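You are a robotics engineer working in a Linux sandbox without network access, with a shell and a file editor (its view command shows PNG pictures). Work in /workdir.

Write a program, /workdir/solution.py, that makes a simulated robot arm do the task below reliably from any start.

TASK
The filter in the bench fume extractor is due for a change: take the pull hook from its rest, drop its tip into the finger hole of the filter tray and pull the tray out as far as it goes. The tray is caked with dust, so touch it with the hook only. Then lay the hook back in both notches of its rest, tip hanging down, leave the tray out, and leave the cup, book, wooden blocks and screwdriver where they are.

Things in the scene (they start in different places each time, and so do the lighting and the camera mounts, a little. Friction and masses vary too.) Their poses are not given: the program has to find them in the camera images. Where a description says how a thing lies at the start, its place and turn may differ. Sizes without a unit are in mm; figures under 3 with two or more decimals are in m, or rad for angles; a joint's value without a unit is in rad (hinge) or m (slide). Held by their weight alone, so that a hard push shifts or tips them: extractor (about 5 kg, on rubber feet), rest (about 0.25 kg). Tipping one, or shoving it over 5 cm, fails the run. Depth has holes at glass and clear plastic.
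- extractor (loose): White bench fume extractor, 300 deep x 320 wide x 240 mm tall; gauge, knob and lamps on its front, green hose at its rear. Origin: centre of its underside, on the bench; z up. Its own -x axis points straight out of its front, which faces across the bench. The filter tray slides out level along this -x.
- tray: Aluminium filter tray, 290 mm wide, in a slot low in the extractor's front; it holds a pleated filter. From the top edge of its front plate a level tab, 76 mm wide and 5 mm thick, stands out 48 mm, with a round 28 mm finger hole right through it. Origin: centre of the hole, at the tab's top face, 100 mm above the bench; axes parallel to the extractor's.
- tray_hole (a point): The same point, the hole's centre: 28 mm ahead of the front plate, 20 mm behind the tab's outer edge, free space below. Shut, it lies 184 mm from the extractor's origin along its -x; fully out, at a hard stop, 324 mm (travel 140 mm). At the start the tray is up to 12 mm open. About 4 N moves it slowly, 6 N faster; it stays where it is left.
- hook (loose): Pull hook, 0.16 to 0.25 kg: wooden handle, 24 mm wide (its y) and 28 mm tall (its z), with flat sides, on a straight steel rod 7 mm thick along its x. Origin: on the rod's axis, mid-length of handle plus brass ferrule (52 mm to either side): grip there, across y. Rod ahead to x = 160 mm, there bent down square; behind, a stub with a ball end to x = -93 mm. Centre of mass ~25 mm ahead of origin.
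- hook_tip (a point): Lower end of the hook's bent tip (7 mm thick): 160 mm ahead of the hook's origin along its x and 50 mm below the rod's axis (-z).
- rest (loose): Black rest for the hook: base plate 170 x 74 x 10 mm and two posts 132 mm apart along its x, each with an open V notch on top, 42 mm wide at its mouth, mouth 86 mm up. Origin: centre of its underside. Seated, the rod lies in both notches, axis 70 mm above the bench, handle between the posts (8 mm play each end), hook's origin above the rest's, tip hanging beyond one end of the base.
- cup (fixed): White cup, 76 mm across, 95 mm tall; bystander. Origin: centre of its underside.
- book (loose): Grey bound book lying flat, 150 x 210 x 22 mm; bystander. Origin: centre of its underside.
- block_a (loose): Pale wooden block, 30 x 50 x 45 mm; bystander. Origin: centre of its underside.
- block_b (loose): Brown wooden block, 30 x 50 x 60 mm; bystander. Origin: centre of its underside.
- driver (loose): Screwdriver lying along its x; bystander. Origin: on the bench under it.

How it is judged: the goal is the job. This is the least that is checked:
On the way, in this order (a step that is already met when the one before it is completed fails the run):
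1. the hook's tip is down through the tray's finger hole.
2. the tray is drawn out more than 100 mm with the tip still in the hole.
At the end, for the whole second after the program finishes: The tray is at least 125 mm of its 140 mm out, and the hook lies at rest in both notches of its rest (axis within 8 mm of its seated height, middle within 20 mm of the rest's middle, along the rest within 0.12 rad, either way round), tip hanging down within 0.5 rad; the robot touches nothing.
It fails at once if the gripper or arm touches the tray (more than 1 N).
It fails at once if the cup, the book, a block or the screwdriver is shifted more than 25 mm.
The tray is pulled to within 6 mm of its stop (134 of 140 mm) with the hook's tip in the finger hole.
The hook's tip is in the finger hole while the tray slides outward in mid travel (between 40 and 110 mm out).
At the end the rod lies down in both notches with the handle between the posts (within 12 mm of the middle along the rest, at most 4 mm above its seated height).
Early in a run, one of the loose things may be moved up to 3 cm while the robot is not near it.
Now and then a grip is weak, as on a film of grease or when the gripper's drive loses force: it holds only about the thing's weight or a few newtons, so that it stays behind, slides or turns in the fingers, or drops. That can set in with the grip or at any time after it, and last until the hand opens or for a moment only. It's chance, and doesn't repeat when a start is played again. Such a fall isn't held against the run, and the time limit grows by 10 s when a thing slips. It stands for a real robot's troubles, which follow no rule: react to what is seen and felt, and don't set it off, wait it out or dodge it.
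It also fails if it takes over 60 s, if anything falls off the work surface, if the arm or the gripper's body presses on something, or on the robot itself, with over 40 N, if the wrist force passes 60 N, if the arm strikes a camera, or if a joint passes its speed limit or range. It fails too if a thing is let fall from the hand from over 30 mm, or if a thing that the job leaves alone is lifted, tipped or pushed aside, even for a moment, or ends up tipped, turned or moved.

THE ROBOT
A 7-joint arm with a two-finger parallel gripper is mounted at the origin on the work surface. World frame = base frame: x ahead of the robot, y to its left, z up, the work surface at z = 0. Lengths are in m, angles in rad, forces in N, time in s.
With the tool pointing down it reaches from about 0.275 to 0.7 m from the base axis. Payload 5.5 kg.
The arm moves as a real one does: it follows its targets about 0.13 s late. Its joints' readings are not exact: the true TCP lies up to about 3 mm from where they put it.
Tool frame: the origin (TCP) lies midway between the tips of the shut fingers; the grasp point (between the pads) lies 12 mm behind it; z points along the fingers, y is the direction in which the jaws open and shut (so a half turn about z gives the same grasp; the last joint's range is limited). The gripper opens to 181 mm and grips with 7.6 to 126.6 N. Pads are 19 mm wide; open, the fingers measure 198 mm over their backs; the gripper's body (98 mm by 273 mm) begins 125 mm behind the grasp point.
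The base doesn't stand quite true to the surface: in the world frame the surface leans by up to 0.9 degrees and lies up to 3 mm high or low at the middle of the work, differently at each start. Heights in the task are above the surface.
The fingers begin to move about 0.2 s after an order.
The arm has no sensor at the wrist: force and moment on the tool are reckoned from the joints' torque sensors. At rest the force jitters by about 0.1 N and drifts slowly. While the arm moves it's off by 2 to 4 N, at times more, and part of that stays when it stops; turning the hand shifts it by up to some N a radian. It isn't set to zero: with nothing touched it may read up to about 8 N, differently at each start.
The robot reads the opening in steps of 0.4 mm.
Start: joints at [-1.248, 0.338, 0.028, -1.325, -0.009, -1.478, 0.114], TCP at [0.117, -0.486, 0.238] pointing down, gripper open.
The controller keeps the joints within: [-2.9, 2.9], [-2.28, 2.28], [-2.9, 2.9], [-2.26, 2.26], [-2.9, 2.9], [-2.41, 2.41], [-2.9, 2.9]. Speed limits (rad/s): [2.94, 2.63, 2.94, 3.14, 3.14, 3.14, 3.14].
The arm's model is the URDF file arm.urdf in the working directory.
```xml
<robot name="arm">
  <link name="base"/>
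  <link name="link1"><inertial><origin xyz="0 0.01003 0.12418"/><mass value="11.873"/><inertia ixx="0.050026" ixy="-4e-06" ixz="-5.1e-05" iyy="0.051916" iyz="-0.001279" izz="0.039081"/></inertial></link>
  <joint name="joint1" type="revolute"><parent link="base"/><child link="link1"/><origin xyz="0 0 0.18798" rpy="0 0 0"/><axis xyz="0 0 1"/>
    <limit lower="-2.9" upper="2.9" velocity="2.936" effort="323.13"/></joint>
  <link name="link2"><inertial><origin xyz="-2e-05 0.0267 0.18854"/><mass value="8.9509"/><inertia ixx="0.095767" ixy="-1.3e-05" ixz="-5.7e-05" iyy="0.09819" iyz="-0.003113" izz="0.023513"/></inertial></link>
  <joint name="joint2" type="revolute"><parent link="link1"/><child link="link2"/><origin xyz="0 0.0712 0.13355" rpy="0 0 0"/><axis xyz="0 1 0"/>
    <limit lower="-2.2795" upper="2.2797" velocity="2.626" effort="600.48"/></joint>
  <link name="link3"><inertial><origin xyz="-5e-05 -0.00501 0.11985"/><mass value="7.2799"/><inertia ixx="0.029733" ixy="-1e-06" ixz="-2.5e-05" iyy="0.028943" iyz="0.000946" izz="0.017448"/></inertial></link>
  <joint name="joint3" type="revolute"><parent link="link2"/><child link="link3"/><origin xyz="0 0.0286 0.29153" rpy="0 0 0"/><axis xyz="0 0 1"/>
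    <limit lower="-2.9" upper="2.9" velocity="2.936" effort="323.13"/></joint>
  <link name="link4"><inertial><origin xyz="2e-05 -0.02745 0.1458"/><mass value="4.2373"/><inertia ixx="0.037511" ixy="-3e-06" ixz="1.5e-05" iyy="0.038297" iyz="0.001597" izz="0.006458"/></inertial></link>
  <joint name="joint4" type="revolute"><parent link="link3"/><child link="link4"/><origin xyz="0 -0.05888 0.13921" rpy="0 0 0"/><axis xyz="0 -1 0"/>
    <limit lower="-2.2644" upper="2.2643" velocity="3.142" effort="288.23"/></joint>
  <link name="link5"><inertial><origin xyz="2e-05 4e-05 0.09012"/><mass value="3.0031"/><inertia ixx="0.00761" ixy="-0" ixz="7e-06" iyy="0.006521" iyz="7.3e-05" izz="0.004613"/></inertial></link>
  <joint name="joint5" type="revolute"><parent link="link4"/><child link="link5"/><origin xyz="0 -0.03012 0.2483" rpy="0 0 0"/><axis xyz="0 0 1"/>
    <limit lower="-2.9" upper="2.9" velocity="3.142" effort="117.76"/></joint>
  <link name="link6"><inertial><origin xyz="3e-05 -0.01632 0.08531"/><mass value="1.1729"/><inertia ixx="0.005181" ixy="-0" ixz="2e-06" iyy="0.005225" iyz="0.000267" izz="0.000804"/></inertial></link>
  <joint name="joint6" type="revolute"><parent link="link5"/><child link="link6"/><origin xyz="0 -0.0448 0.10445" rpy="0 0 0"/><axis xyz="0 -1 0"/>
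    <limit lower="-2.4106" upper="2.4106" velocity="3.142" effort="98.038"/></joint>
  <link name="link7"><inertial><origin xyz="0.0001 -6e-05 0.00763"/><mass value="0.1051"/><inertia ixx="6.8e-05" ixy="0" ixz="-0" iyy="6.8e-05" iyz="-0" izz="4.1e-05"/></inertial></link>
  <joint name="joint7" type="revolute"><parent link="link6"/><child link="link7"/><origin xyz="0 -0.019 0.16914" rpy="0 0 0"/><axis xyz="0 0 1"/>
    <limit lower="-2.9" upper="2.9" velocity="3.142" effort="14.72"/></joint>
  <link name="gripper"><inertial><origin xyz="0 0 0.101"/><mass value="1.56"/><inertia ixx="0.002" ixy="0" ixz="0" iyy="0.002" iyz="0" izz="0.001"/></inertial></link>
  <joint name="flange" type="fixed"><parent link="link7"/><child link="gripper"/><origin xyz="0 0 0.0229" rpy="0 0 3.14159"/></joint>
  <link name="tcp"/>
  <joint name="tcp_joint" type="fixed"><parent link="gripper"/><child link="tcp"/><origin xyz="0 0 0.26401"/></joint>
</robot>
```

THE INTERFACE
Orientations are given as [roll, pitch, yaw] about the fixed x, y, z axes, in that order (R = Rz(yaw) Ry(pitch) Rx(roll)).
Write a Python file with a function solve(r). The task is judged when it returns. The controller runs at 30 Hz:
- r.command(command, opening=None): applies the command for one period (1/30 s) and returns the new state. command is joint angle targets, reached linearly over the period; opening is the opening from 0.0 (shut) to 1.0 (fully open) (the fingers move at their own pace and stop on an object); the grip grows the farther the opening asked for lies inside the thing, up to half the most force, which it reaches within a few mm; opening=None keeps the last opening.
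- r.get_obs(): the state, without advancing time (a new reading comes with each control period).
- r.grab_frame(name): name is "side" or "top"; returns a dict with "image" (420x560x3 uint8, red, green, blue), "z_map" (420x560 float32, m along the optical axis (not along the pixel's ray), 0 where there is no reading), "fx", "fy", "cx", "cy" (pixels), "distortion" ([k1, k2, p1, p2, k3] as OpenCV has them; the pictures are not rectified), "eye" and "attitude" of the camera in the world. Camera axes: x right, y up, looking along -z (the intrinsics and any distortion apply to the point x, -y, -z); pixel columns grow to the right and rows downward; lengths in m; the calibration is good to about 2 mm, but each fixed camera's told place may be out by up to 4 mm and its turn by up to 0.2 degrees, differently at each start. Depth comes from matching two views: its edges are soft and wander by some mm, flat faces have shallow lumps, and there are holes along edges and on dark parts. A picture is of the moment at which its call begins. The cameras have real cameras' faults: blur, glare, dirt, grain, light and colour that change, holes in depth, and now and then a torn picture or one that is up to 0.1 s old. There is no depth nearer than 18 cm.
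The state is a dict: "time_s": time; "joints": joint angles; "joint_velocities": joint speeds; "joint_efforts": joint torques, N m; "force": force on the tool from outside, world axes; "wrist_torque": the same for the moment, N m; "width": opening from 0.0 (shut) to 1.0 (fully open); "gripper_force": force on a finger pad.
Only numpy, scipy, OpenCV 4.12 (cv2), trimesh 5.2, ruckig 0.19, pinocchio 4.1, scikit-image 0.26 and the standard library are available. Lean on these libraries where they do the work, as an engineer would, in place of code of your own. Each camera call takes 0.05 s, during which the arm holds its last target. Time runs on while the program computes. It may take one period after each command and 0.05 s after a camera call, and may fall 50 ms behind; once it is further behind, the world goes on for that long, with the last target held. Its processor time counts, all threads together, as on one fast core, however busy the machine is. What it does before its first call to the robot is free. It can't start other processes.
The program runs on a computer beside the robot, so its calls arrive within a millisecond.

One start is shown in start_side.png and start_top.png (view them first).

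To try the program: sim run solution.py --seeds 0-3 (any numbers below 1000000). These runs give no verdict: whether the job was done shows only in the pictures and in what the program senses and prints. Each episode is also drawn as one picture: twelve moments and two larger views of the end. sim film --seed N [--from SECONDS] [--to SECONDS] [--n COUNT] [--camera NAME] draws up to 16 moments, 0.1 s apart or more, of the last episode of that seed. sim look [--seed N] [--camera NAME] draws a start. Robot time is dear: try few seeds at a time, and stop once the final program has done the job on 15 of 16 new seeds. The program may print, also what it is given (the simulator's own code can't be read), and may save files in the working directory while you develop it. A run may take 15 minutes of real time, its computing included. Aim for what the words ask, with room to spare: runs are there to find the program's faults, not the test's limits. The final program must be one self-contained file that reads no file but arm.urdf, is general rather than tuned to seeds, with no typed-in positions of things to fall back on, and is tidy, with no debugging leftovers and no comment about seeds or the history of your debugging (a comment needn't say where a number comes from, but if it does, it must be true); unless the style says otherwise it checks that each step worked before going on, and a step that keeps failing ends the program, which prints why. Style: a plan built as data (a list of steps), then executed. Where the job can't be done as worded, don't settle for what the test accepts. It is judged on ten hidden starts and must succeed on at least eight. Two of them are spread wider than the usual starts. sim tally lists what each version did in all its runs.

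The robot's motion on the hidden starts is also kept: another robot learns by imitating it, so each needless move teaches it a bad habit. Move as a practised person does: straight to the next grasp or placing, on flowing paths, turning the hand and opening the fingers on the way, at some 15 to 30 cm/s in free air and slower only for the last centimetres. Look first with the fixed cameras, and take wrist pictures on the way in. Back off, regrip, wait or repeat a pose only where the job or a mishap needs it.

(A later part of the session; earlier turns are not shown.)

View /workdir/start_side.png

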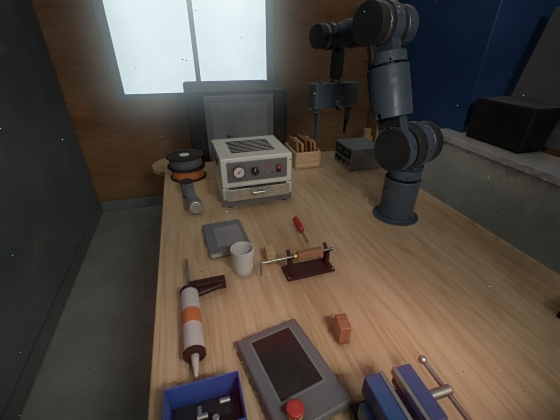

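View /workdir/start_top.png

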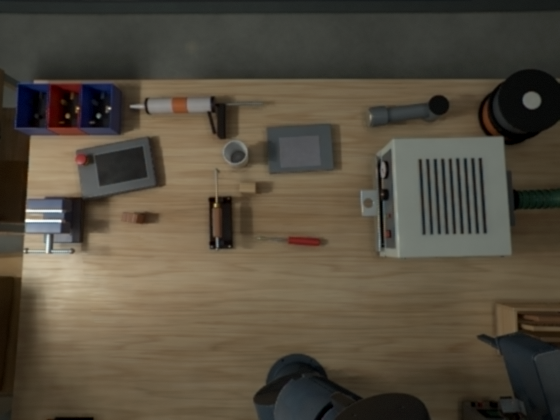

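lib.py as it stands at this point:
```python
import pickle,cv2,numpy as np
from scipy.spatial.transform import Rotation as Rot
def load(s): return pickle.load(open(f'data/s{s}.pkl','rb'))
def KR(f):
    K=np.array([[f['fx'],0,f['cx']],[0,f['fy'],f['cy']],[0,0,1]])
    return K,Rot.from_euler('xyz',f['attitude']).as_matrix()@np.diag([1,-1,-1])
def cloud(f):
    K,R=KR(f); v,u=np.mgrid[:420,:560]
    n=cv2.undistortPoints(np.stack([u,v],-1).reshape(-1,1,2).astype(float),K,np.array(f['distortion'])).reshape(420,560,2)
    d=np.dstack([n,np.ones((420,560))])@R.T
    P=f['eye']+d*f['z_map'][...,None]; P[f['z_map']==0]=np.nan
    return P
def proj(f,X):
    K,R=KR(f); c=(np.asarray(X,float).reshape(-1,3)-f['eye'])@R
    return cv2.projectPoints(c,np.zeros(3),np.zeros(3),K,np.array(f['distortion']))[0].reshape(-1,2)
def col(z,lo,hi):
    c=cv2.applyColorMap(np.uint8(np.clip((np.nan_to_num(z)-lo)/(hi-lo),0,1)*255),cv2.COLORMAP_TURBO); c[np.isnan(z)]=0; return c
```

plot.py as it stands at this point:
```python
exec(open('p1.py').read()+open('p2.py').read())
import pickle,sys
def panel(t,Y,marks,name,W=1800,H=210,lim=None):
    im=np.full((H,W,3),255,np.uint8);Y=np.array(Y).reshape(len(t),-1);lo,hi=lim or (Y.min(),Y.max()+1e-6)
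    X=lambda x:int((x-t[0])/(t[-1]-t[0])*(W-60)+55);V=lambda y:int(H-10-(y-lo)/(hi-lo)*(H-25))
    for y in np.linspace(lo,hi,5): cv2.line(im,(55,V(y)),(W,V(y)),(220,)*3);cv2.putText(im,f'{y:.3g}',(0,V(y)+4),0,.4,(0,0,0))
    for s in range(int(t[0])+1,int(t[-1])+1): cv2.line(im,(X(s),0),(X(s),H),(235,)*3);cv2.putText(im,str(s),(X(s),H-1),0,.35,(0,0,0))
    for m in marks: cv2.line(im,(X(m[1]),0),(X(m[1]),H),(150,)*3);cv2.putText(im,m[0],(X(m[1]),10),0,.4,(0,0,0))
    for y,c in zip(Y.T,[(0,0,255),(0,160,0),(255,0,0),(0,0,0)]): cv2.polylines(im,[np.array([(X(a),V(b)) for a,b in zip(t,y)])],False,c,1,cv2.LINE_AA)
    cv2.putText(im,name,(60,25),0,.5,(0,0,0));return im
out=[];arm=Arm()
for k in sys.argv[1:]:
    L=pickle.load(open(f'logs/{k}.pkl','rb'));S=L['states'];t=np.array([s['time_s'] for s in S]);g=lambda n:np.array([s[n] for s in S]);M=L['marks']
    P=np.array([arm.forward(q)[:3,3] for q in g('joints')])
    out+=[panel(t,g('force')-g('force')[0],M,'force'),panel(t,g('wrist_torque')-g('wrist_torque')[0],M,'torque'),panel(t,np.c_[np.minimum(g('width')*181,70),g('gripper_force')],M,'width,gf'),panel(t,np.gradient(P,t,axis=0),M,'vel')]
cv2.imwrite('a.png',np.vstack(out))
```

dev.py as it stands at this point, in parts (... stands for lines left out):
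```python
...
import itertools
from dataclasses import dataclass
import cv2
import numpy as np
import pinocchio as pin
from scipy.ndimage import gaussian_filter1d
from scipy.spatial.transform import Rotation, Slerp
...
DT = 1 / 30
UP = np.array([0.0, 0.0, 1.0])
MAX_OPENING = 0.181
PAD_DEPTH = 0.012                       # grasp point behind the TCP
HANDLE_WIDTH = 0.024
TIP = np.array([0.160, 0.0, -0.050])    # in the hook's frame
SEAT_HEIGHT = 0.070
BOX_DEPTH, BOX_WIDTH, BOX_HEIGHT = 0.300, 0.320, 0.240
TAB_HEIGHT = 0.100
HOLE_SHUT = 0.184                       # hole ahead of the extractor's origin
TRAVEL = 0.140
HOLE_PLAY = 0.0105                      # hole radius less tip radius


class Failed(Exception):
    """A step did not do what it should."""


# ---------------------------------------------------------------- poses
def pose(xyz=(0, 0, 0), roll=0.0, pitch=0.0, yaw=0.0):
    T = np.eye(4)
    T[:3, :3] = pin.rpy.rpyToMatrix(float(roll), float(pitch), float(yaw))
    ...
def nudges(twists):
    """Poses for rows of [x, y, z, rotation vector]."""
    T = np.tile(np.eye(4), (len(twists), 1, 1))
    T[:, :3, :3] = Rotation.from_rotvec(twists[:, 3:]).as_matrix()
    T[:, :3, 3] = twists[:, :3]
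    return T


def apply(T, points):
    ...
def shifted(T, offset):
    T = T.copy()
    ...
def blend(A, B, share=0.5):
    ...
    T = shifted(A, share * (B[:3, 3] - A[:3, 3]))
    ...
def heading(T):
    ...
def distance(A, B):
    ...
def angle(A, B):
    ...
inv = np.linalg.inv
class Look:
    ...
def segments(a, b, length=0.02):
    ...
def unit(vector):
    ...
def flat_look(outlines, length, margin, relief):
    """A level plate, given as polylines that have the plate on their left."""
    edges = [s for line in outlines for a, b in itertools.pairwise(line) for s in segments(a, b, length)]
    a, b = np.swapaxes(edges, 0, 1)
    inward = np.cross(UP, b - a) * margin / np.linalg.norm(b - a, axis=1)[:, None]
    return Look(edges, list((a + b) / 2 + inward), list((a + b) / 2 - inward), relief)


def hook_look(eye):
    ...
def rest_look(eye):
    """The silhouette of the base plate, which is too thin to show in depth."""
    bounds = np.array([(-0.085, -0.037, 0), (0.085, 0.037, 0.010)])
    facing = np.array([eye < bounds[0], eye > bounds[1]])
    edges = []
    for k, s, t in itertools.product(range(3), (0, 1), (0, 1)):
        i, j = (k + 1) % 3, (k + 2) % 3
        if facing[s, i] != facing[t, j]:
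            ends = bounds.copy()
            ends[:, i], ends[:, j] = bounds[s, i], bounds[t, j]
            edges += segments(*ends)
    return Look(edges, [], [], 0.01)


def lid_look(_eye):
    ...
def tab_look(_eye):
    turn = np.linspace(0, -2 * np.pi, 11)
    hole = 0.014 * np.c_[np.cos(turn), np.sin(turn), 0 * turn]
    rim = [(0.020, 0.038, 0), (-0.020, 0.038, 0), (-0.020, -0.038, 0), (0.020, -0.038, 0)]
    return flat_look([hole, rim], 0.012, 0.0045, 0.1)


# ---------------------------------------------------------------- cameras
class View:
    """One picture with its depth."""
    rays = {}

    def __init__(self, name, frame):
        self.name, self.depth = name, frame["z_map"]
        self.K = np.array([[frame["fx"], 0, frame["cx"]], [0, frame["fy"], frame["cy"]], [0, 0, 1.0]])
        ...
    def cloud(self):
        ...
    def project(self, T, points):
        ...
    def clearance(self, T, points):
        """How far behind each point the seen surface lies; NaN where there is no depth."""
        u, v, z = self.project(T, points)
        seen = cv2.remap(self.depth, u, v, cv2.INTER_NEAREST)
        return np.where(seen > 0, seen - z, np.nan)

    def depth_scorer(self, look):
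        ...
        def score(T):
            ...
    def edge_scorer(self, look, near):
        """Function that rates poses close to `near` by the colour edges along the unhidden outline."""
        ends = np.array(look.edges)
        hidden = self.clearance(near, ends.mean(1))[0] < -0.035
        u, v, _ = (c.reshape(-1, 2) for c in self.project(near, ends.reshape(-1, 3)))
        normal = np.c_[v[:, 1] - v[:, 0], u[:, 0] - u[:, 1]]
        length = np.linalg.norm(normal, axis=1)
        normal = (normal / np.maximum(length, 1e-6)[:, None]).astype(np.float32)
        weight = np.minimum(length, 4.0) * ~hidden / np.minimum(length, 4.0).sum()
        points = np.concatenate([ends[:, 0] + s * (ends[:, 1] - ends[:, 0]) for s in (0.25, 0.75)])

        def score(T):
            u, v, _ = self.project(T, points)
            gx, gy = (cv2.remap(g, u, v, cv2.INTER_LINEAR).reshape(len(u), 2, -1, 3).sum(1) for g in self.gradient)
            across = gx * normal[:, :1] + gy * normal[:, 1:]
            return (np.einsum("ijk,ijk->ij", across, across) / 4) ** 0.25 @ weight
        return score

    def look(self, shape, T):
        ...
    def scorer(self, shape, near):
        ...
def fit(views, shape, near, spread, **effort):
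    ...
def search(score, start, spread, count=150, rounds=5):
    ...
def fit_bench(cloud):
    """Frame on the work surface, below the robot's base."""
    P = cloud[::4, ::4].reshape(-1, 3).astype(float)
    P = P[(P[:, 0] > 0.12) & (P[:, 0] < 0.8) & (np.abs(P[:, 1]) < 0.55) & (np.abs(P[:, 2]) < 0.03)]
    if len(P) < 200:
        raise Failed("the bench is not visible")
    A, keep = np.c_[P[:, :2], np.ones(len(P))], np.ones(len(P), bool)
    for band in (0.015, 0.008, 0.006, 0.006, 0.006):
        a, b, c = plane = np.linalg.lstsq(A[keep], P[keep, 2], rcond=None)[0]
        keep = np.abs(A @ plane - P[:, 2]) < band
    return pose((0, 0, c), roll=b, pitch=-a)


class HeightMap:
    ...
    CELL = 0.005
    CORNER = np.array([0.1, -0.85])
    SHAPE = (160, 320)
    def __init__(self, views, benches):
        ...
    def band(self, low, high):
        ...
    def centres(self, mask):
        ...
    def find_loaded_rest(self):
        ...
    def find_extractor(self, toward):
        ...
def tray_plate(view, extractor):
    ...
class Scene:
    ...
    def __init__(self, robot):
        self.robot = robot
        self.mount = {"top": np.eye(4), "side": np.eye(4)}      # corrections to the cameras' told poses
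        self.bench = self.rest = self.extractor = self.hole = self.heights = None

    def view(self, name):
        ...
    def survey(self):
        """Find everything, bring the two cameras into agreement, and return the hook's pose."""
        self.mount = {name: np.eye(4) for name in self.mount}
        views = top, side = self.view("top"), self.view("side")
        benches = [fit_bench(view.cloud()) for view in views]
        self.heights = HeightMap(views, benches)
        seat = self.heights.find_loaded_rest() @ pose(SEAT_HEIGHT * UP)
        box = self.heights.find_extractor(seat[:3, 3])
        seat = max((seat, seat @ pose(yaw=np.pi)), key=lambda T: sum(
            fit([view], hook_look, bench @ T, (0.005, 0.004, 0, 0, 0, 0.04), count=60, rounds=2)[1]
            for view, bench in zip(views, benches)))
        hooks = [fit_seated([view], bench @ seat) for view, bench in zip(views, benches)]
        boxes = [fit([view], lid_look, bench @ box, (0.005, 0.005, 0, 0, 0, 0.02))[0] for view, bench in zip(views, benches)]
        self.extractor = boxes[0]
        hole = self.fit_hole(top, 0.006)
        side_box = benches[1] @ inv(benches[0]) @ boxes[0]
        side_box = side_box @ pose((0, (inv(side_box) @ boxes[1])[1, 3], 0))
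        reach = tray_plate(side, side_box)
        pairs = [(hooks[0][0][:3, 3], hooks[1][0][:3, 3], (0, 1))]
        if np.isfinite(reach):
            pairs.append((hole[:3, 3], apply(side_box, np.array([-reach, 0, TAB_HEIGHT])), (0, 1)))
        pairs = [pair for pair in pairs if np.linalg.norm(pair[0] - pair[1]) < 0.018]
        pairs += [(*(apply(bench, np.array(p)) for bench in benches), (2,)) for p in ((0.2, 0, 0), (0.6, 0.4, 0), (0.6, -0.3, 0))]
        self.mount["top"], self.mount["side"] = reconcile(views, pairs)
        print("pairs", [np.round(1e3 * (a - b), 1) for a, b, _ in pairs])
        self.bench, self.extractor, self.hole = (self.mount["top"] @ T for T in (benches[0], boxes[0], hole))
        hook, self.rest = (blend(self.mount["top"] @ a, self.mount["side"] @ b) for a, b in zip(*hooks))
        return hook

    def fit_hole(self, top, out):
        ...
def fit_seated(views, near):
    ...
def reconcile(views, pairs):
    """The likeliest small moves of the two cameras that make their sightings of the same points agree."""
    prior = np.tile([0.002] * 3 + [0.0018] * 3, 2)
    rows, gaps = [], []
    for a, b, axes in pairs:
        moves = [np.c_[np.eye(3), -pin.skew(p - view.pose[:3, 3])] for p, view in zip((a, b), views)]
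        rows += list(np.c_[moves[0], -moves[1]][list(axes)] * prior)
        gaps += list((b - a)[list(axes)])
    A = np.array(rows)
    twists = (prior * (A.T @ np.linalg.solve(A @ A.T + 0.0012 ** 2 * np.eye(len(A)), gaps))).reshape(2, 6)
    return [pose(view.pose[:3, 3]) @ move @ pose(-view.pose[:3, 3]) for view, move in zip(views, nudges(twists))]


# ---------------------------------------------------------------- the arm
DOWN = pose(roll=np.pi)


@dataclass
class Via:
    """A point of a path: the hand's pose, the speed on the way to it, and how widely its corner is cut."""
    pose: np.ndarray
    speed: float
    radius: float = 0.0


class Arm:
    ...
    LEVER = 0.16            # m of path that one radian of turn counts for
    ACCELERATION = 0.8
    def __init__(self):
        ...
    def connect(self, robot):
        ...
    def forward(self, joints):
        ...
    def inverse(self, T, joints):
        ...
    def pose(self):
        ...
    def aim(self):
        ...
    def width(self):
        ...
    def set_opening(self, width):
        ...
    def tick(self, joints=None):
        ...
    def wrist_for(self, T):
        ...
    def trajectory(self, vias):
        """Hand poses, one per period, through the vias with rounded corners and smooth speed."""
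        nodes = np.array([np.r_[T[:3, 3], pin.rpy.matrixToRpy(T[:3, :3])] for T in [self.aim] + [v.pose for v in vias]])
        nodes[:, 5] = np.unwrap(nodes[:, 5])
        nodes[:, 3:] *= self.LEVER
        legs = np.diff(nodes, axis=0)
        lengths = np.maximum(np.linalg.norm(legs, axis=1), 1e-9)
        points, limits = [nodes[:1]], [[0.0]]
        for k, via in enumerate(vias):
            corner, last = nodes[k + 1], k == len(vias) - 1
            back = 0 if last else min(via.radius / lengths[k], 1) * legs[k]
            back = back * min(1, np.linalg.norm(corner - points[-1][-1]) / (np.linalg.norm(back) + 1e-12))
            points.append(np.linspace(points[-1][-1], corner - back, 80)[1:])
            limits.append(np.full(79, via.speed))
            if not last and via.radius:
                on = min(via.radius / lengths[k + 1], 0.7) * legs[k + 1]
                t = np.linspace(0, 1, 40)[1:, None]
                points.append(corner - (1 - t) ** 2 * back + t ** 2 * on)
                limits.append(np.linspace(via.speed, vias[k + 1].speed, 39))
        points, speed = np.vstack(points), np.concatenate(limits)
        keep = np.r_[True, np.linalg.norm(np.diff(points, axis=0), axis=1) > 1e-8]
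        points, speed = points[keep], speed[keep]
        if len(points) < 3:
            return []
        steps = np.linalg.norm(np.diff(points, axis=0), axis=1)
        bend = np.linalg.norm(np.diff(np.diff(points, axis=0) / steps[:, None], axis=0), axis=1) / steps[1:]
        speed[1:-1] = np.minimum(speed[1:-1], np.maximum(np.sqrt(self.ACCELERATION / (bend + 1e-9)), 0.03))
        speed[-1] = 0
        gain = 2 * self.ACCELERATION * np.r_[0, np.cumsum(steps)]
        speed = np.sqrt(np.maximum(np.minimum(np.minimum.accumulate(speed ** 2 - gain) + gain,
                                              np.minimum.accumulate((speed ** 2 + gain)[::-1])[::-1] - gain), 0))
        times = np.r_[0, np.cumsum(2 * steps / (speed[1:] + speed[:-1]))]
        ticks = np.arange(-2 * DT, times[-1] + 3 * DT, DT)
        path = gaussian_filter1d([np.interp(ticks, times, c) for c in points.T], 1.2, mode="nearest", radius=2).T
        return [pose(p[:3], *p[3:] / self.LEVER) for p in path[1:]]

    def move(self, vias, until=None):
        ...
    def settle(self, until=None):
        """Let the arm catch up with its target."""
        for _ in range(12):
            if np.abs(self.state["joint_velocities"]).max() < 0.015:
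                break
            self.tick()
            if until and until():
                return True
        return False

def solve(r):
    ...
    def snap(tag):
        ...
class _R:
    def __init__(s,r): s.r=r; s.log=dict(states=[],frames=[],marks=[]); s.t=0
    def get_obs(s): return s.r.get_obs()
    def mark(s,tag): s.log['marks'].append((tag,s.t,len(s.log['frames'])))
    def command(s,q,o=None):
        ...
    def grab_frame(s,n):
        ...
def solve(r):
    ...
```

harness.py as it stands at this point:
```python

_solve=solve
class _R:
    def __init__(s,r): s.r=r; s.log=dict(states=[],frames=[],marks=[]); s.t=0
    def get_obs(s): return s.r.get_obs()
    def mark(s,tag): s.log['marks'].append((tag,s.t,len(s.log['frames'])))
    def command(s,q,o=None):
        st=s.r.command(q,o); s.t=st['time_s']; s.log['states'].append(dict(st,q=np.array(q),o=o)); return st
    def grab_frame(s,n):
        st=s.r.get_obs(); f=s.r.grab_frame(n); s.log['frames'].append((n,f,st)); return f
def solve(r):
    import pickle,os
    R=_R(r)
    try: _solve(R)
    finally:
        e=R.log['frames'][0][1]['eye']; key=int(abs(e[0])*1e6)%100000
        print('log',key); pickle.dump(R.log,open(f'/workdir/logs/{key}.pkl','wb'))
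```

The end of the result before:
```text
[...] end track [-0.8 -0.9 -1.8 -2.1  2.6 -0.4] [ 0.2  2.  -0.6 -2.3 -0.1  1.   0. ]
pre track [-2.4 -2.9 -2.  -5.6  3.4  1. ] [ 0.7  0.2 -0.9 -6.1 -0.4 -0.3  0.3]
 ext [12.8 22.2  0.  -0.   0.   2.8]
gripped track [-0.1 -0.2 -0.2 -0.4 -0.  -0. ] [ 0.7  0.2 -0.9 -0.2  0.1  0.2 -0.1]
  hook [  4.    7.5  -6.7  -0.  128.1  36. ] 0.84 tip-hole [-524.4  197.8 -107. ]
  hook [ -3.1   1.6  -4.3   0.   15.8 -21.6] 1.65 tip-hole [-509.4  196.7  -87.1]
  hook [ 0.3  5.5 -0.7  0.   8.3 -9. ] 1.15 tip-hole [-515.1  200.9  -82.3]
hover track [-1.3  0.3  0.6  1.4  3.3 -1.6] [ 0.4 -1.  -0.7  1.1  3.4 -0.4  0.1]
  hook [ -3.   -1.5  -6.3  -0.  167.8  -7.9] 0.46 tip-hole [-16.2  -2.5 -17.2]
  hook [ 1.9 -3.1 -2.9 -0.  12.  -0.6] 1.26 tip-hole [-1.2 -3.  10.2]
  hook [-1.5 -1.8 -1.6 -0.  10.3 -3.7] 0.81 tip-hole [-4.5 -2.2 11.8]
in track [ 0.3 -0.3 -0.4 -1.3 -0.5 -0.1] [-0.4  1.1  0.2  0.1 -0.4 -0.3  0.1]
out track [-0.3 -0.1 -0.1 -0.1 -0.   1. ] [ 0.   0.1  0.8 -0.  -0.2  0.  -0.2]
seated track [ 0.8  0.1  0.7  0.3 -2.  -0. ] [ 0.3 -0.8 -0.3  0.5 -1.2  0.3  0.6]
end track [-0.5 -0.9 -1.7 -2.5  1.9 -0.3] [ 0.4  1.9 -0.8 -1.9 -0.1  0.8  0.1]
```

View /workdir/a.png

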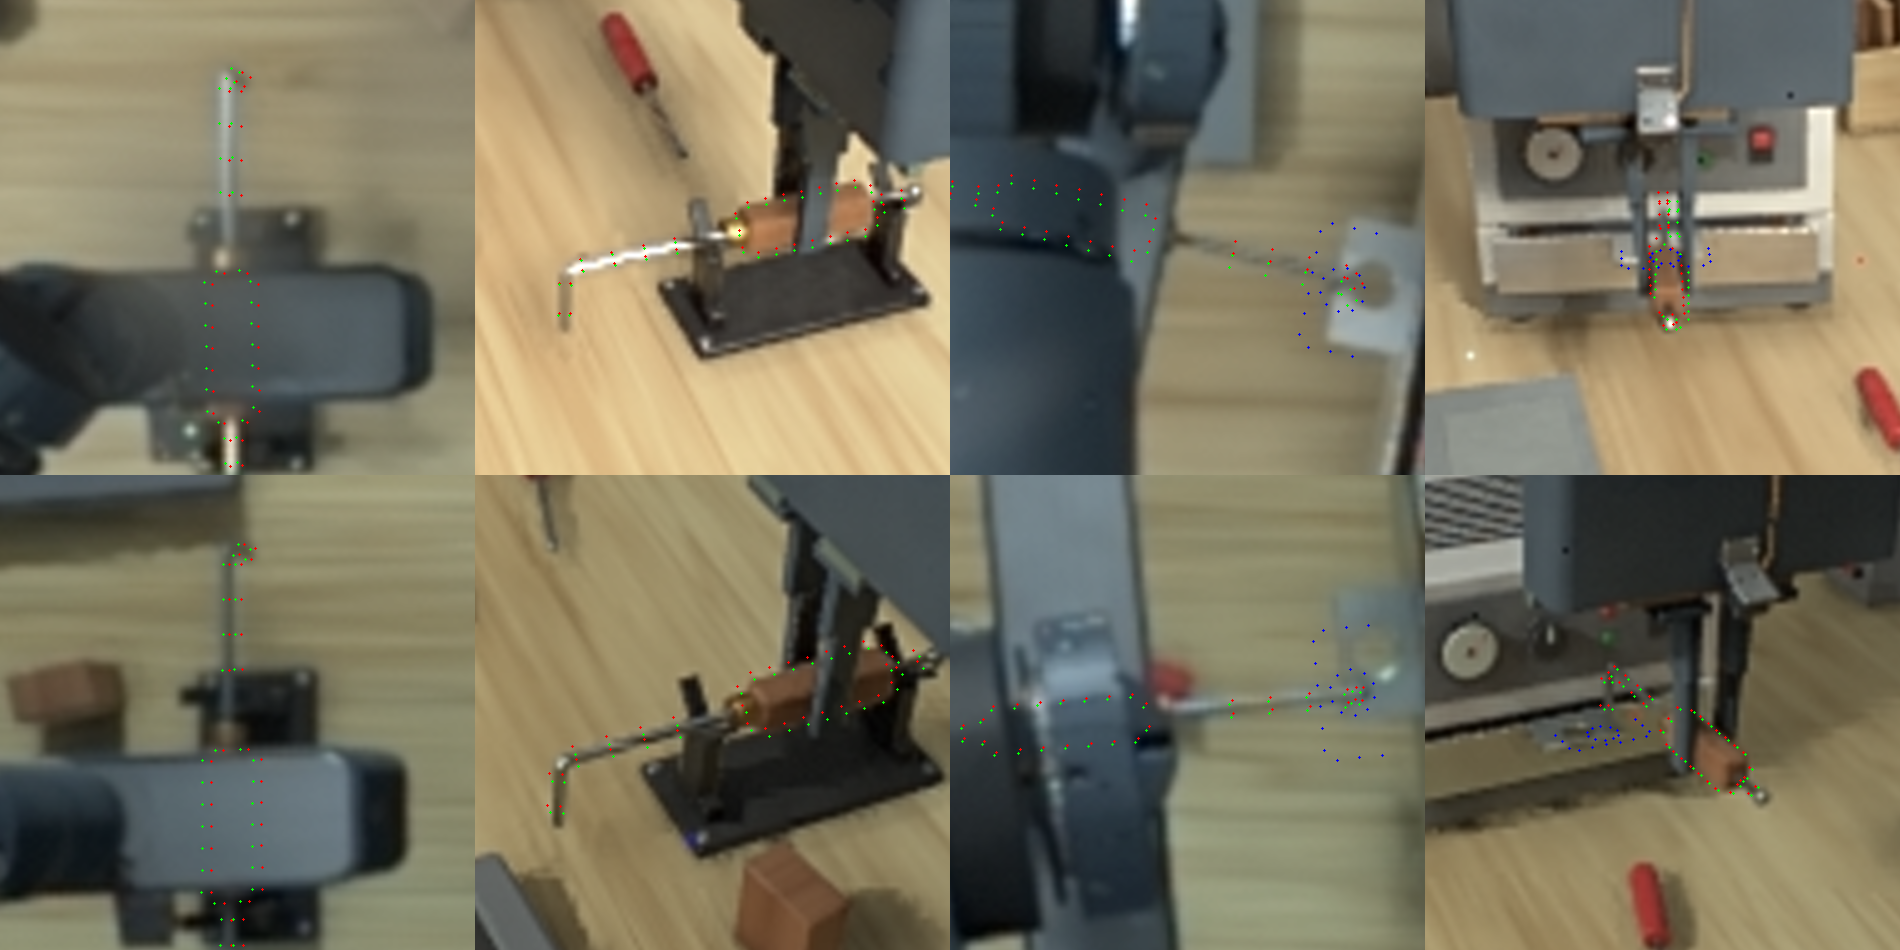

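```bash
cd /workdir; cat > a2.py <<'E'
exec(open('an.py').read())
from lib import col
rows=[]
for k in sys.argv[1:]:
    L=pickle.load(open(f'logs/{k}.pkl','rb'));mount,bench,rest,ext,hole,hook,held=L['scene'];S=L['states']
    for tag,t,i in L['marks']:
        if tag not in('hover','out'):continue
        row=[]
        for n,f,st in L['frames'][i:i+2]:
            v=View(n,f);v.pose=mount[n]@v.pose;P=arm.forward(st['joints'])@held;c=P@pose((.05,0,0))
            row.append(draw(v,[(hook_look,P,(0,0,255))],c,90))
            v.image=col(v.cloud()[...,2],0,.25)[...,::-1];row.append(draw(v,[(hook_look,P,(255,255,255))],c,90))
        rows.append(np.hstack(row))
    t=np.array([s['time_s'] for s in S]);A=np.array([arm.forward(s['q'])[:3,3] for s in S]);B=np.array([arm.forward(s['joints'])[:3,3] for s in S])
    if k=='28957':
        for i in np.where((t>15.45)&(t<16.05)|(t<.65))[0]: print(round(t[i],2),(A[i]-hook[:3,3])*1e3,(B[i]-hook[:3,3])*1e3,S[i]['force'])
        for i in np.where((t>7.15)&(t<7.5))[0]: print(S[i]['gripper_force'],S[i]['width']*181)
    tt=np.arange(.3,17,1/30);a=np.array([np.interp(tt,t,c) for c in A.T]).T;b=np.array([np.interp(tt,t,c) for c in B.T]).T
    from scipy.optimize import nnls
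    X=np.stack([a[14-j:len(a)-j].ravel() for j in range(14)],1);print('impulse',nnls(X,b[14:].ravel())[0]*100)
cv2.imwrite('a.png',np.vstack(rows))
E
python3 a2.py 28957 45602
```

View /workdir/a.png

```text
0.25 [-302.5 -757.7  175.9] [-302.5 -757.7  175.9] [ 2.2  2.3 -3.9]
0.28 [-302.5 -757.6  176. ] [-302.5 -757.7  175.9] [ 2.2  2.3 -3.9]
0.32 [-302.4 -757.4  176. ] [-302.5 -757.7  175.9] [ 2.1  2.3 -3.9]
0.35 [-302.2 -756.8  176.1] [-302.5 -757.7  175.9] [ 2.2  2.3 -3.9]
0.38 [-301.7 -755.6  176.3] [-302.5 -757.7  175.9] [ 2.2  2.3 -3.9]
0.42 [-300.9 -753.6  176.6] [-302.5 -757.7  175.9] [ 2.1  2.3 -3.9]
0.45 [-299.8 -750.9  177. ] [-302.4 -757.6  176. ] [ 1.4  1.8 -4.1]
0.48 [-298.4 -747.3  177.5] [-302.  -757.2  175.9] [ 1.4  0.9 -4.5]
0.52 [-296.6 -743.   178.2] [-301.4 -755.7  175.7] [ 1.  -0.3 -4.5]
0.55 [-294.6 -737.8  178.9] [-300.6 -753.1  175.5] [ 0.9  0.1 -4.6]
0.58 [-292.2 -731.9  179.8] [-299.5 -749.7  175.4] [ 0.4  0.5 -6.1]
0.62 [-289.5 -725.2  180.8] [-298.3 -745.7  175.6] [ 1.3 -0.7 -5.6]
15.48 [ 0.  0. 10.] [ 2.6  0.2 17.6] [-4.4  0.4 -5. ]
15.52 [-0.  -0.   8.7] [ 2.6 -0.  16. ] [-3.5 -0.7 -4.9]
15.55 [0.  0.  7.3] [ 2.4  0.  14.4] [-3.5 -0.6 -5.6]
15.58 [0. 0. 6.] [ 2.   0.1 12.9] [-2.2 -0.5 -5.2]
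15.62 [-0.  -0.   4.7] [ 1.9  0.3 11.3] [-1.2  1.5 -0.8]
15.65 [-0.   0.   3.4] [1.8 0.6 9.9] [-3.2  1.2  6.9]
15.68 [ 0.  -0.   2.3] [1.6 0.6 8.5] [-4.6  0.8 10.5]
15.72 [ 0.  -0.   1.5] [1.5 0.5 7.2] [-4.5  1.5 11.4]
15.75 [ 0.  -0.   1.1] [1.4 0.5 5.9] [-5.1  1.2 11.4]
15.78 [-0.  0.  1.] [1.3 0.5 4.8] [-5.6  1.7 10.5]
15.82 [0. 0. 1.] [1.3 0.5 3.8] [-5.8  1.8 10.4]
15.85 [0. 0. 1.] [1.2 0.5 3.1] [-8.6  4.3 21.9]
15.88 [0. 0. 1.] [1.2 0.5 2.9] [-9.7  4.2 50.4]
15.92 [0. 0. 1.] [1.2 0.5 2.9] [-10.5   4.9  48.6]
15.95 [0. 0. 1.] [1.2 0.5 2.9] [-10.    4.4  45.4]
15.98 [0. 0. 1.] [1.3 0.5 2.9] [-9.9  4.2 44.2]
63.161115646362305 23.765007741650077
63.16153049468994 23.765007741650077
35.537633299827576 23.765007741650077
14.238812327384949 24.13633598761336
11.070443093776703 24.13633598761336
63.29415321350098 23.765007741650077
63.29113483428955 23.765007741650077
63.29198598861694 23.765007741650077
63.29122066497803 23.765007741650077
63.29293370246887 23.765007741650077
impulse [ 0.   0.   0.   0.  89.1 11.   0.   0.   0.   0.   0.   0.   0.   0. ]
impulse [ 0.   0.   0.   8.  75.  17.1  0.   0.   0.   0.   0.   0.   0.   0. ]
```

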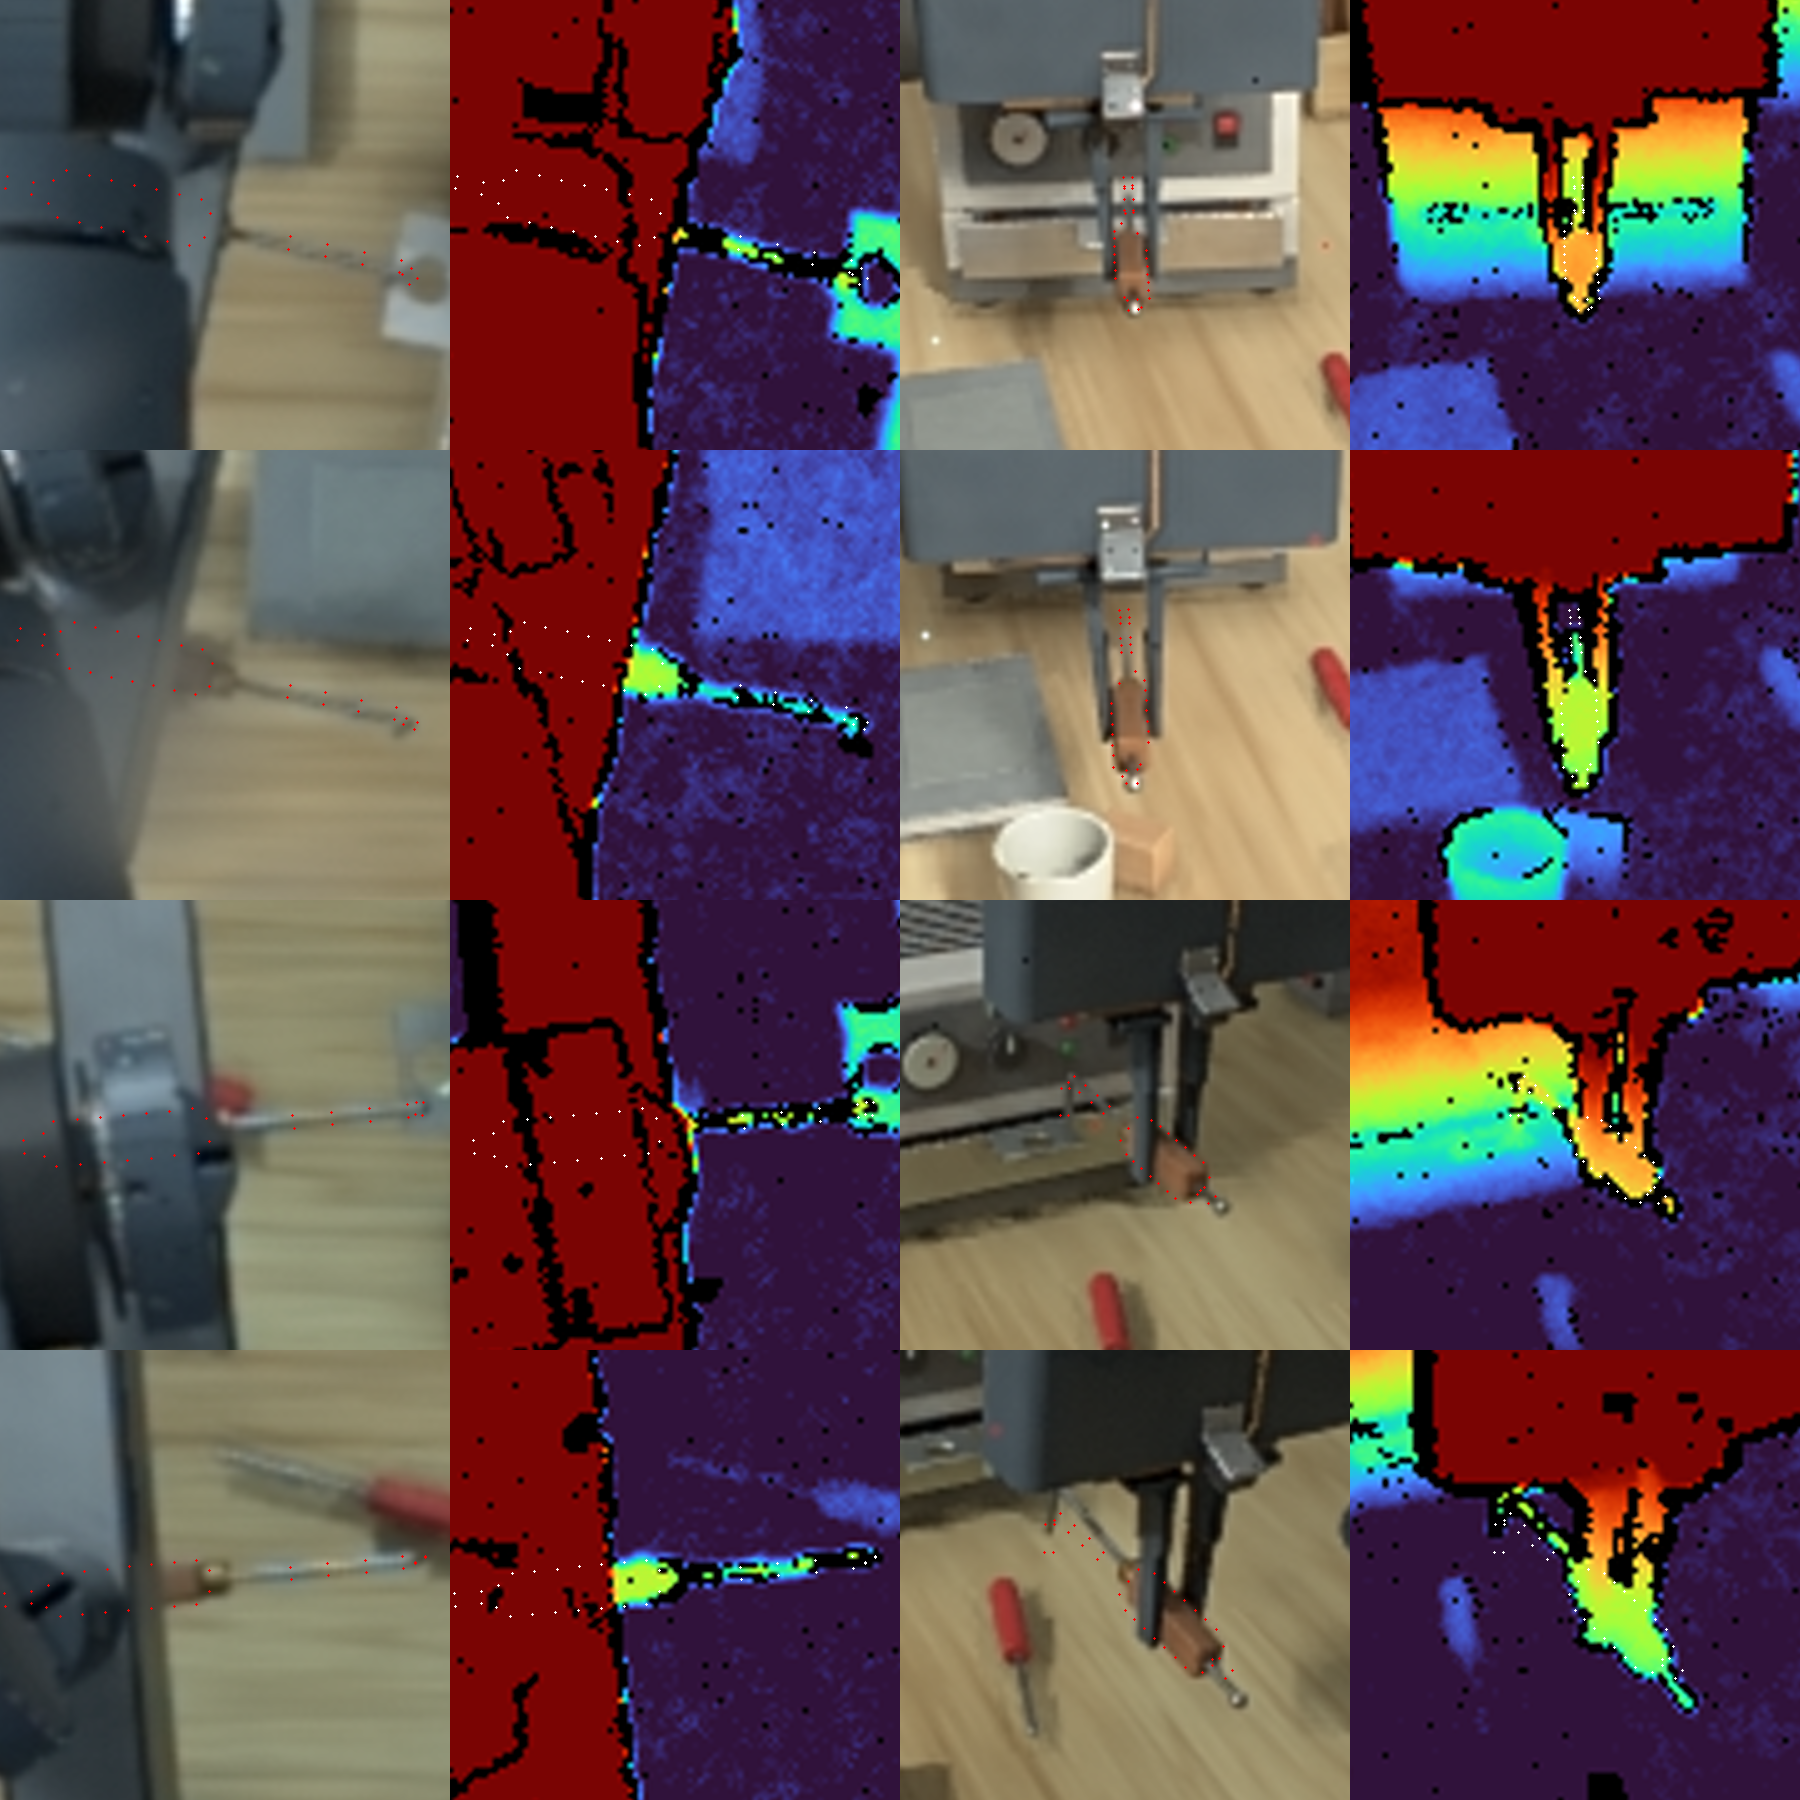

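```bash
cd /workdir; cat > solution.py <<'E'
"""Pull the fume extractor's filter tray out with the pull hook, then lay the hook back in its rest.

Things are found roughly in the depth maps and then fitted to the colour edges of both cameras.
The job itself is the list PLAN at the end of the file; RECOVERY is put in when the hook slips.
Poses are 4x4 matrices in the world frame; lengths are in m, angles in rad, forces in N.
"""
import itertools
from collections import Counter, deque
from dataclasses import dataclass
from functools import partial
from typing import Callable

import cv2
import numpy as np
import pinocchio as pin
from numpy.linalg import inv, norm
from scipy.ndimage import gaussian_filter1d
from scipy.spatial.transform import Rotation

cv2.setNumThreads(1)

DT = 1 / 30
UP = np.array([0.0, 0.0, 1.0])
MAX_OPENING = 0.181
PAD_DEPTH = 0.012                       # grasp point behind the TCP

HANDLE_WIDTH, HANDLE_HEIGHT = 0.024, 0.028
ROD_RADIUS = 0.0035
BEND = np.array([0.160, 0.0, 0.0])      # in the hook's frame
TIP = np.array([0.160, 0.0, -0.050])
SEAT_HEIGHT = 0.070
BOX_DEPTH, BOX_WIDTH, BOX_HEIGHT = 0.300, 0.320, 0.240
TAB_HEIGHT = 0.100
HOLE_RADIUS = 0.014
HOLE_SHUT = 0.184                       # from the extractor's origin to the hole
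HOLE_TO_PLATE, HOLE_TO_EDGE = 0.028, 0.020
TRAVEL = 0.140

OPEN = 0.052                            # finger opening around the handle
LEAN = 0.25                             # the hand leans back so that the top camera sees the tip
CARRY_HEIGHT = 0.215                    # of the hand: a hook that swings down stays off the bench
HOVER, HOOKED = 0.065, 0.016            # rod's height over the tab, above the hole and in it
FAST, BRISK, SLOW, CREEP = 0.30, 0.16, 0.06, 0.014      # m/s


class Failed(Exception):
    """A step did not do what it should."""


class Slipped(Failed):
    """The hook is no longer held as it was."""


# ---------------------------------------------------------------- poses

def pose(xyz=(0, 0, 0), roll=0.0, pitch=0.0, yaw=0.0):
    T = np.eye(4)
    T[:3, :3] = pin.rpy.rpyToMatrix(float(roll), float(pitch), float(yaw))
    T[:3, 3] = xyz
    return T


def nudges(twists):
    """Poses for rows of [x, y, z, rotation vector]."""
    T = np.tile(np.eye(4), (len(twists), 1, 1))
    T[:, :3, :3] = Rotation.from_rotvec(twists[:, 3:]).as_matrix()
    T[:, :3, 3] = twists[:, :3]
    return T


def apply(T, points):
    return np.asarray(points) @ T[:3, :3].T + T[:3, 3]


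def raised(T, height):
    return pose(height * UP) @ T


def at_height(T, z):
    return raised(T, z - T[2, 3])


def blend(A, B, share=0.5):
    T = pose(A[:3, 3] + share * (B[:3, 3] - A[:3, 3]))
    T[:3, :3] = A[:3, :3] @ pin.exp3(share * pin.log3(A[:3, :3].T @ B[:3, :3]))
    return T


def rpy(T):
    return pin.rpy.matrixToRpy(T[:3, :3])


def pitch_of(T):
    """Turn about y of a pose that has hardly any other, valid beyond a right angle."""
    return np.arctan2(-T[2, 0], T[2, 2])


def heading(T):
    """Yaw, taken from the y axis so that it holds at any pitch."""
    return np.arctan2(-T[0, 1], T[1, 1])


def distance(A, B):
    return norm(A[:3, 3] - B[:3, 3])


def wrap(angle):
    return (angle + np.pi) % (2 * np.pi) - np.pi


def unit(vector):
    return vector / norm(vector)


# ---------------------------------------------------------------- how things look
# A shape is a function from the eye's place, in the thing's frame, to a Look.

@dataclass
class Look:
    edges: np.ndarray           # short segments along which the colour changes
    solid: np.ndarray = None    # points on the surface, just inside the outline
    free: np.ndarray = None     # for each of those, a point just outside the outline
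    wooden: int = 0             # so many of the first solid points lie on the hook's handle


def segments(a, b, length=0.02):
    a, step = np.array(a, float), np.subtract(b, a)
    count = max(1, round(norm(step) / length))
    return a + (np.arange(count)[:, None] + (0, 1))[..., None] * step / count


def plate_look(outlines, length, margin):
    """A level plate, given as polylines that have the plate on their left."""
    edges = np.concatenate([segments(a, b, length) for line in outlines for a, b in itertools.pairwise(line)])
    along = edges[:, 1] - edges[:, 0]
    inward = np.cross(UP, along) * margin / norm(along, axis=1)[:, None]
    return Look(edges, edges.mean(1) + inward, edges.mean(1) - inward)


def lid_shape(_eye):
    x, y, z = BOX_DEPTH / 2 - 0.001, BOX_WIDTH / 2 - 0.001, BOX_HEIGHT
    return plate_look([[(-x, -y, z), (x, -y, z), (x, y, z), (-x, y, z)]], 0.03, 0.008)


def tab_shape(_eye):
    turn = np.linspace(0, -2 * np.pi, 11)
    hole = HOLE_RADIUS * np.c_[np.cos(turn), np.sin(turn), 0 * turn]
    x, y = HOLE_TO_EDGE, 0.038
    return plate_look([hole, [(x, y, 0), (-x, y, 0), (-x, -y, 0), (x, -y, 0)]], 0.012, 0.0045)


def rest_shape(eye):
    """The silhouette of the base plate, which is too thin to show in depth."""
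    bounds = np.array([(-0.085, -0.037, 0), (0.085, 0.037, 0.010)])
    facing = np.array([eye < bounds[0], eye > bounds[1]])
    edges = []
    for k, s, t in itertools.product(range(3), (0, 1), (0, 1)):
        i, j = (k + 1) % 3, (k + 2) % 3
        if facing[s, i] != facing[t, j]:
            ends = bounds.copy()
            ends[:, i], ends[:, j] = bounds[s, i], bounds[t, j]
            edges.append(segments(*ends))
    return Look(np.concatenate(edges))


def hook_shape(eye, roll=0.0):
    """The hook, rolled about its rod."""
    turn = pose(roll=roll)
    eye = apply(turn.T, eye)
    toward = unit(eye * (0, 1, 1))
    across = np.array([0, -toward[2], toward[1]])
    rounding = 0.005
    side = np.sign(across) * (0, HANDLE_WIDTH / 2 - rounding, HANDLE_HEIGHT / 2 - rounding) + rounding * across
    back, front, ball = np.array([(-0.052, 0, 0), (0.038, 0, 0), (-0.087, 0, 0)])
    rim = 0.008 * np.sign(eye[0]) * toward
    edges = [segments(a, b, 0.013) for a, b in (
        (back + side, front + side), (back - side, front - side),
        (back + rim - side, back + rim + side), (front - rim - side, front - rim + side))]
    up = np.cross(unit(eye), across)
    ring = ball + 0.006 * np.array([across, up, -across, -up, across])
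    edges.append(np.stack([ring[:-1], ring[1:]], 1))
    spine = np.linspace(0.9 * back, 0.9 * front, 8) + 0.013 * toward
    solid, free = [spine - 0.4 * side, spine + 0.4 * side], [spine - 1.8 * side, spine + 1.8 * side]
    for a, b in (((0.060, 0, 0), BEND), (ball, (-0.055, 0, 0)), (BEND, TIP)):
        axis = segments(a, b)
        out = unit(np.cross(np.subtract(b, a), eye - a))
        for sign in (-1, 1):
            edges.append(axis + sign * ROD_RADIUS * out)
            solid.append(axis.mean(1))
            free.append(axis.mean(1) + sign * 0.012 * out)
    return Look(*(apply(turn, np.concatenate(part)) for part in (edges, solid, free)), wooden=2 * len(spine))


# ---------------------------------------------------------------- cameras

def hue(colours):
    """Red and blue against green, which shade hardly changes."""
    level = np.log(colours + np.float32(4))
    return level[..., ::2] - level[..., 1:2]


class View:
    """One picture with its depth."""
    rays = {}

    def __init__(self, name, frame, correction, wood):
        self.name, self.image, self.depth, self.wood = name, frame["image"], frame["z_map"], wood
        self.K = np.array([[frame["fx"], 0, frame["cx"]], [0, frame["fy"], frame["cy"]], [0, 0, 1.0]])
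        self.distortion = np.array(frame["distortion"], float)
        self.pose = correction @ pose(frame["eye"], *frame["attitude"]) @ np.diag([1.0, -1, -1, 1])
        tone = np.sqrt(self.image.astype(np.float32))
        self.gradient = [cv2.Scharr(tone, cv2.CV_32F, *order, scale=1 / 32) for order in ((1, 0), (0, 1))]

    def cloud(self, frame):
        """Every pixel's point in the given frame; NaN where there is no depth."""
        if self.name not in View.rays:
            v, u = np.indices(self.depth.shape, dtype=np.float32)
            flat = cv2.undistortPoints(np.dstack([u, v]).reshape(-1, 1, 2), self.K, self.distortion)
            View.rays[self.name] = np.dstack([flat.reshape(*u.shape, 2), np.ones_like(u)])
        depth = np.where(self.depth > 0, self.depth, np.nan)
        return cv2.transform(View.rays[self.name] * depth[..., None], (inv(frame) @ self.pose)[:3]).reshape(-1, 3)

    def project(self, T, points):
        """Column, row and depth of a thing's points, one row for each of its poses T."""
        M = (inv(self.pose) @ T).reshape(-1, 4, 4)[:, :3].astype(np.float32)
        x, y, z = np.moveaxis(M[..., :3] @ points.T.astype(np.float32) + M[..., 3:], 1, 0)
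        x, y = x / z, y / z
        k1, k2, p1, p2, k3 = self.distortion.tolist()
        rr = x * x + y * y
        gain = 1 + rr * (k1 + rr * (k2 + rr * k3)) + 2 * (p1 * y + p2 * x)
        (fx, _, cx), (_, fy, cy) = self.K[:2].tolist()
        return fx * (x * gain + p2 * rr) + cx, fy * (y * gain + p1 * rr) + cy, z

    def behind(self, T, points):
        """How far behind each point the seen surface lies; NaN where there is no depth."""
        u, v, z = self.project(T, points)
        seen = cv2.remap(self.depth, u, v, cv2.INTER_NEAREST)
        return np.where(seen > 0, seen - z, np.nan)

    def hue_at(self, T, points):
        return hue(cv2.remap(self.image, *self.project(T, points)[:2], cv2.INTER_LINEAR))

    def like_wood(self, hues):
        return np.exp(-((hues - self.wood) ** 2).sum(-1) / (2 * 0.13 ** 2))

    def look(self, shape, T):
        return shape(apply(inv(T), self.pose[:3, 3]))

    def body_scorer(self, look):
        """Function that rates poses by whether the thing is there and the space around it is free."""
        points, wooden = np.r_[look.solid, look.free], look.wooden

        def score(T):
            solid, free = np.hsplit(self.behind(T, points), 2)
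            step = np.fmax(free, 0.03)          # thin parts' depth is drawn towards what lies behind them
            step[:, :wooden] = 0.03
            there = np.where(solid > -0.02, 1 - 2 * np.clip(solid / step, 0, 1), 0.3 * np.isnan(solid))
            clear = np.where(free > -0.02, 2 * np.clip(free / 0.03, 0, 1) - 1, 0)
            rating = 0.45 * there.mean(1) + 0.25 * clear.mean(1)
            if wooden and self.wood is not None:
                rating += 0.5 * (self.like_wood(self.hue_at(T, points[:wooden])) * there[:, :wooden].clip(0)).mean(1)
            return rating
        return score

    def edge_scorer(self, look, near):
        """Function that rates poses close to `near` by the colour edges along the unhidden outline."""
        ends = look.edges
        hidden = self.behind(near, ends.mean(1))[0] < -0.035
        u, v, _ = (c.reshape(-1, 2) for c in self.project(near, ends.reshape(-1, 3)))
        normal = np.c_[v[:, 1] - v[:, 0], u[:, 0] - u[:, 1]]
        length = norm(normal, axis=1)
        normal /= np.maximum(length, 1e-6)[:, None]
        weight = np.minimum(length, 4.0) * ~hidden / np.minimum(length, 4.0).sum()
        points = np.concatenate([ends[:, 0] + s * (ends[:, 1] - ends[:, 0]) for s in (0.25, 0.75)])

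        def score(T):
            u, v, _ = self.project(T, points)
            gx, gy = (cv2.remap(g, u, v, cv2.INTER_LINEAR).reshape(len(u), 2, -1, 3).sum(1) for g in self.gradient)
            across = gx * normal[:, :1] + gy * normal[:, 1:]
            return (np.einsum("ijk,ijk->ij", across, across) / 4) ** 0.25 @ weight
        return score


def scorer(views, shape, near, edges=True):
    """Function that rates a thing's poses close to `near`, averaged over the views."""
    terms = []
    for view in views:
        look = view.look(shape, near)
        if edges:
            terms.append(view.edge_scorer(look, near))
        if look.solid is not None:
            terms.append(view.body_scorer(look))
    return lambda T: sum(term(T) for term in terms) / len(views)


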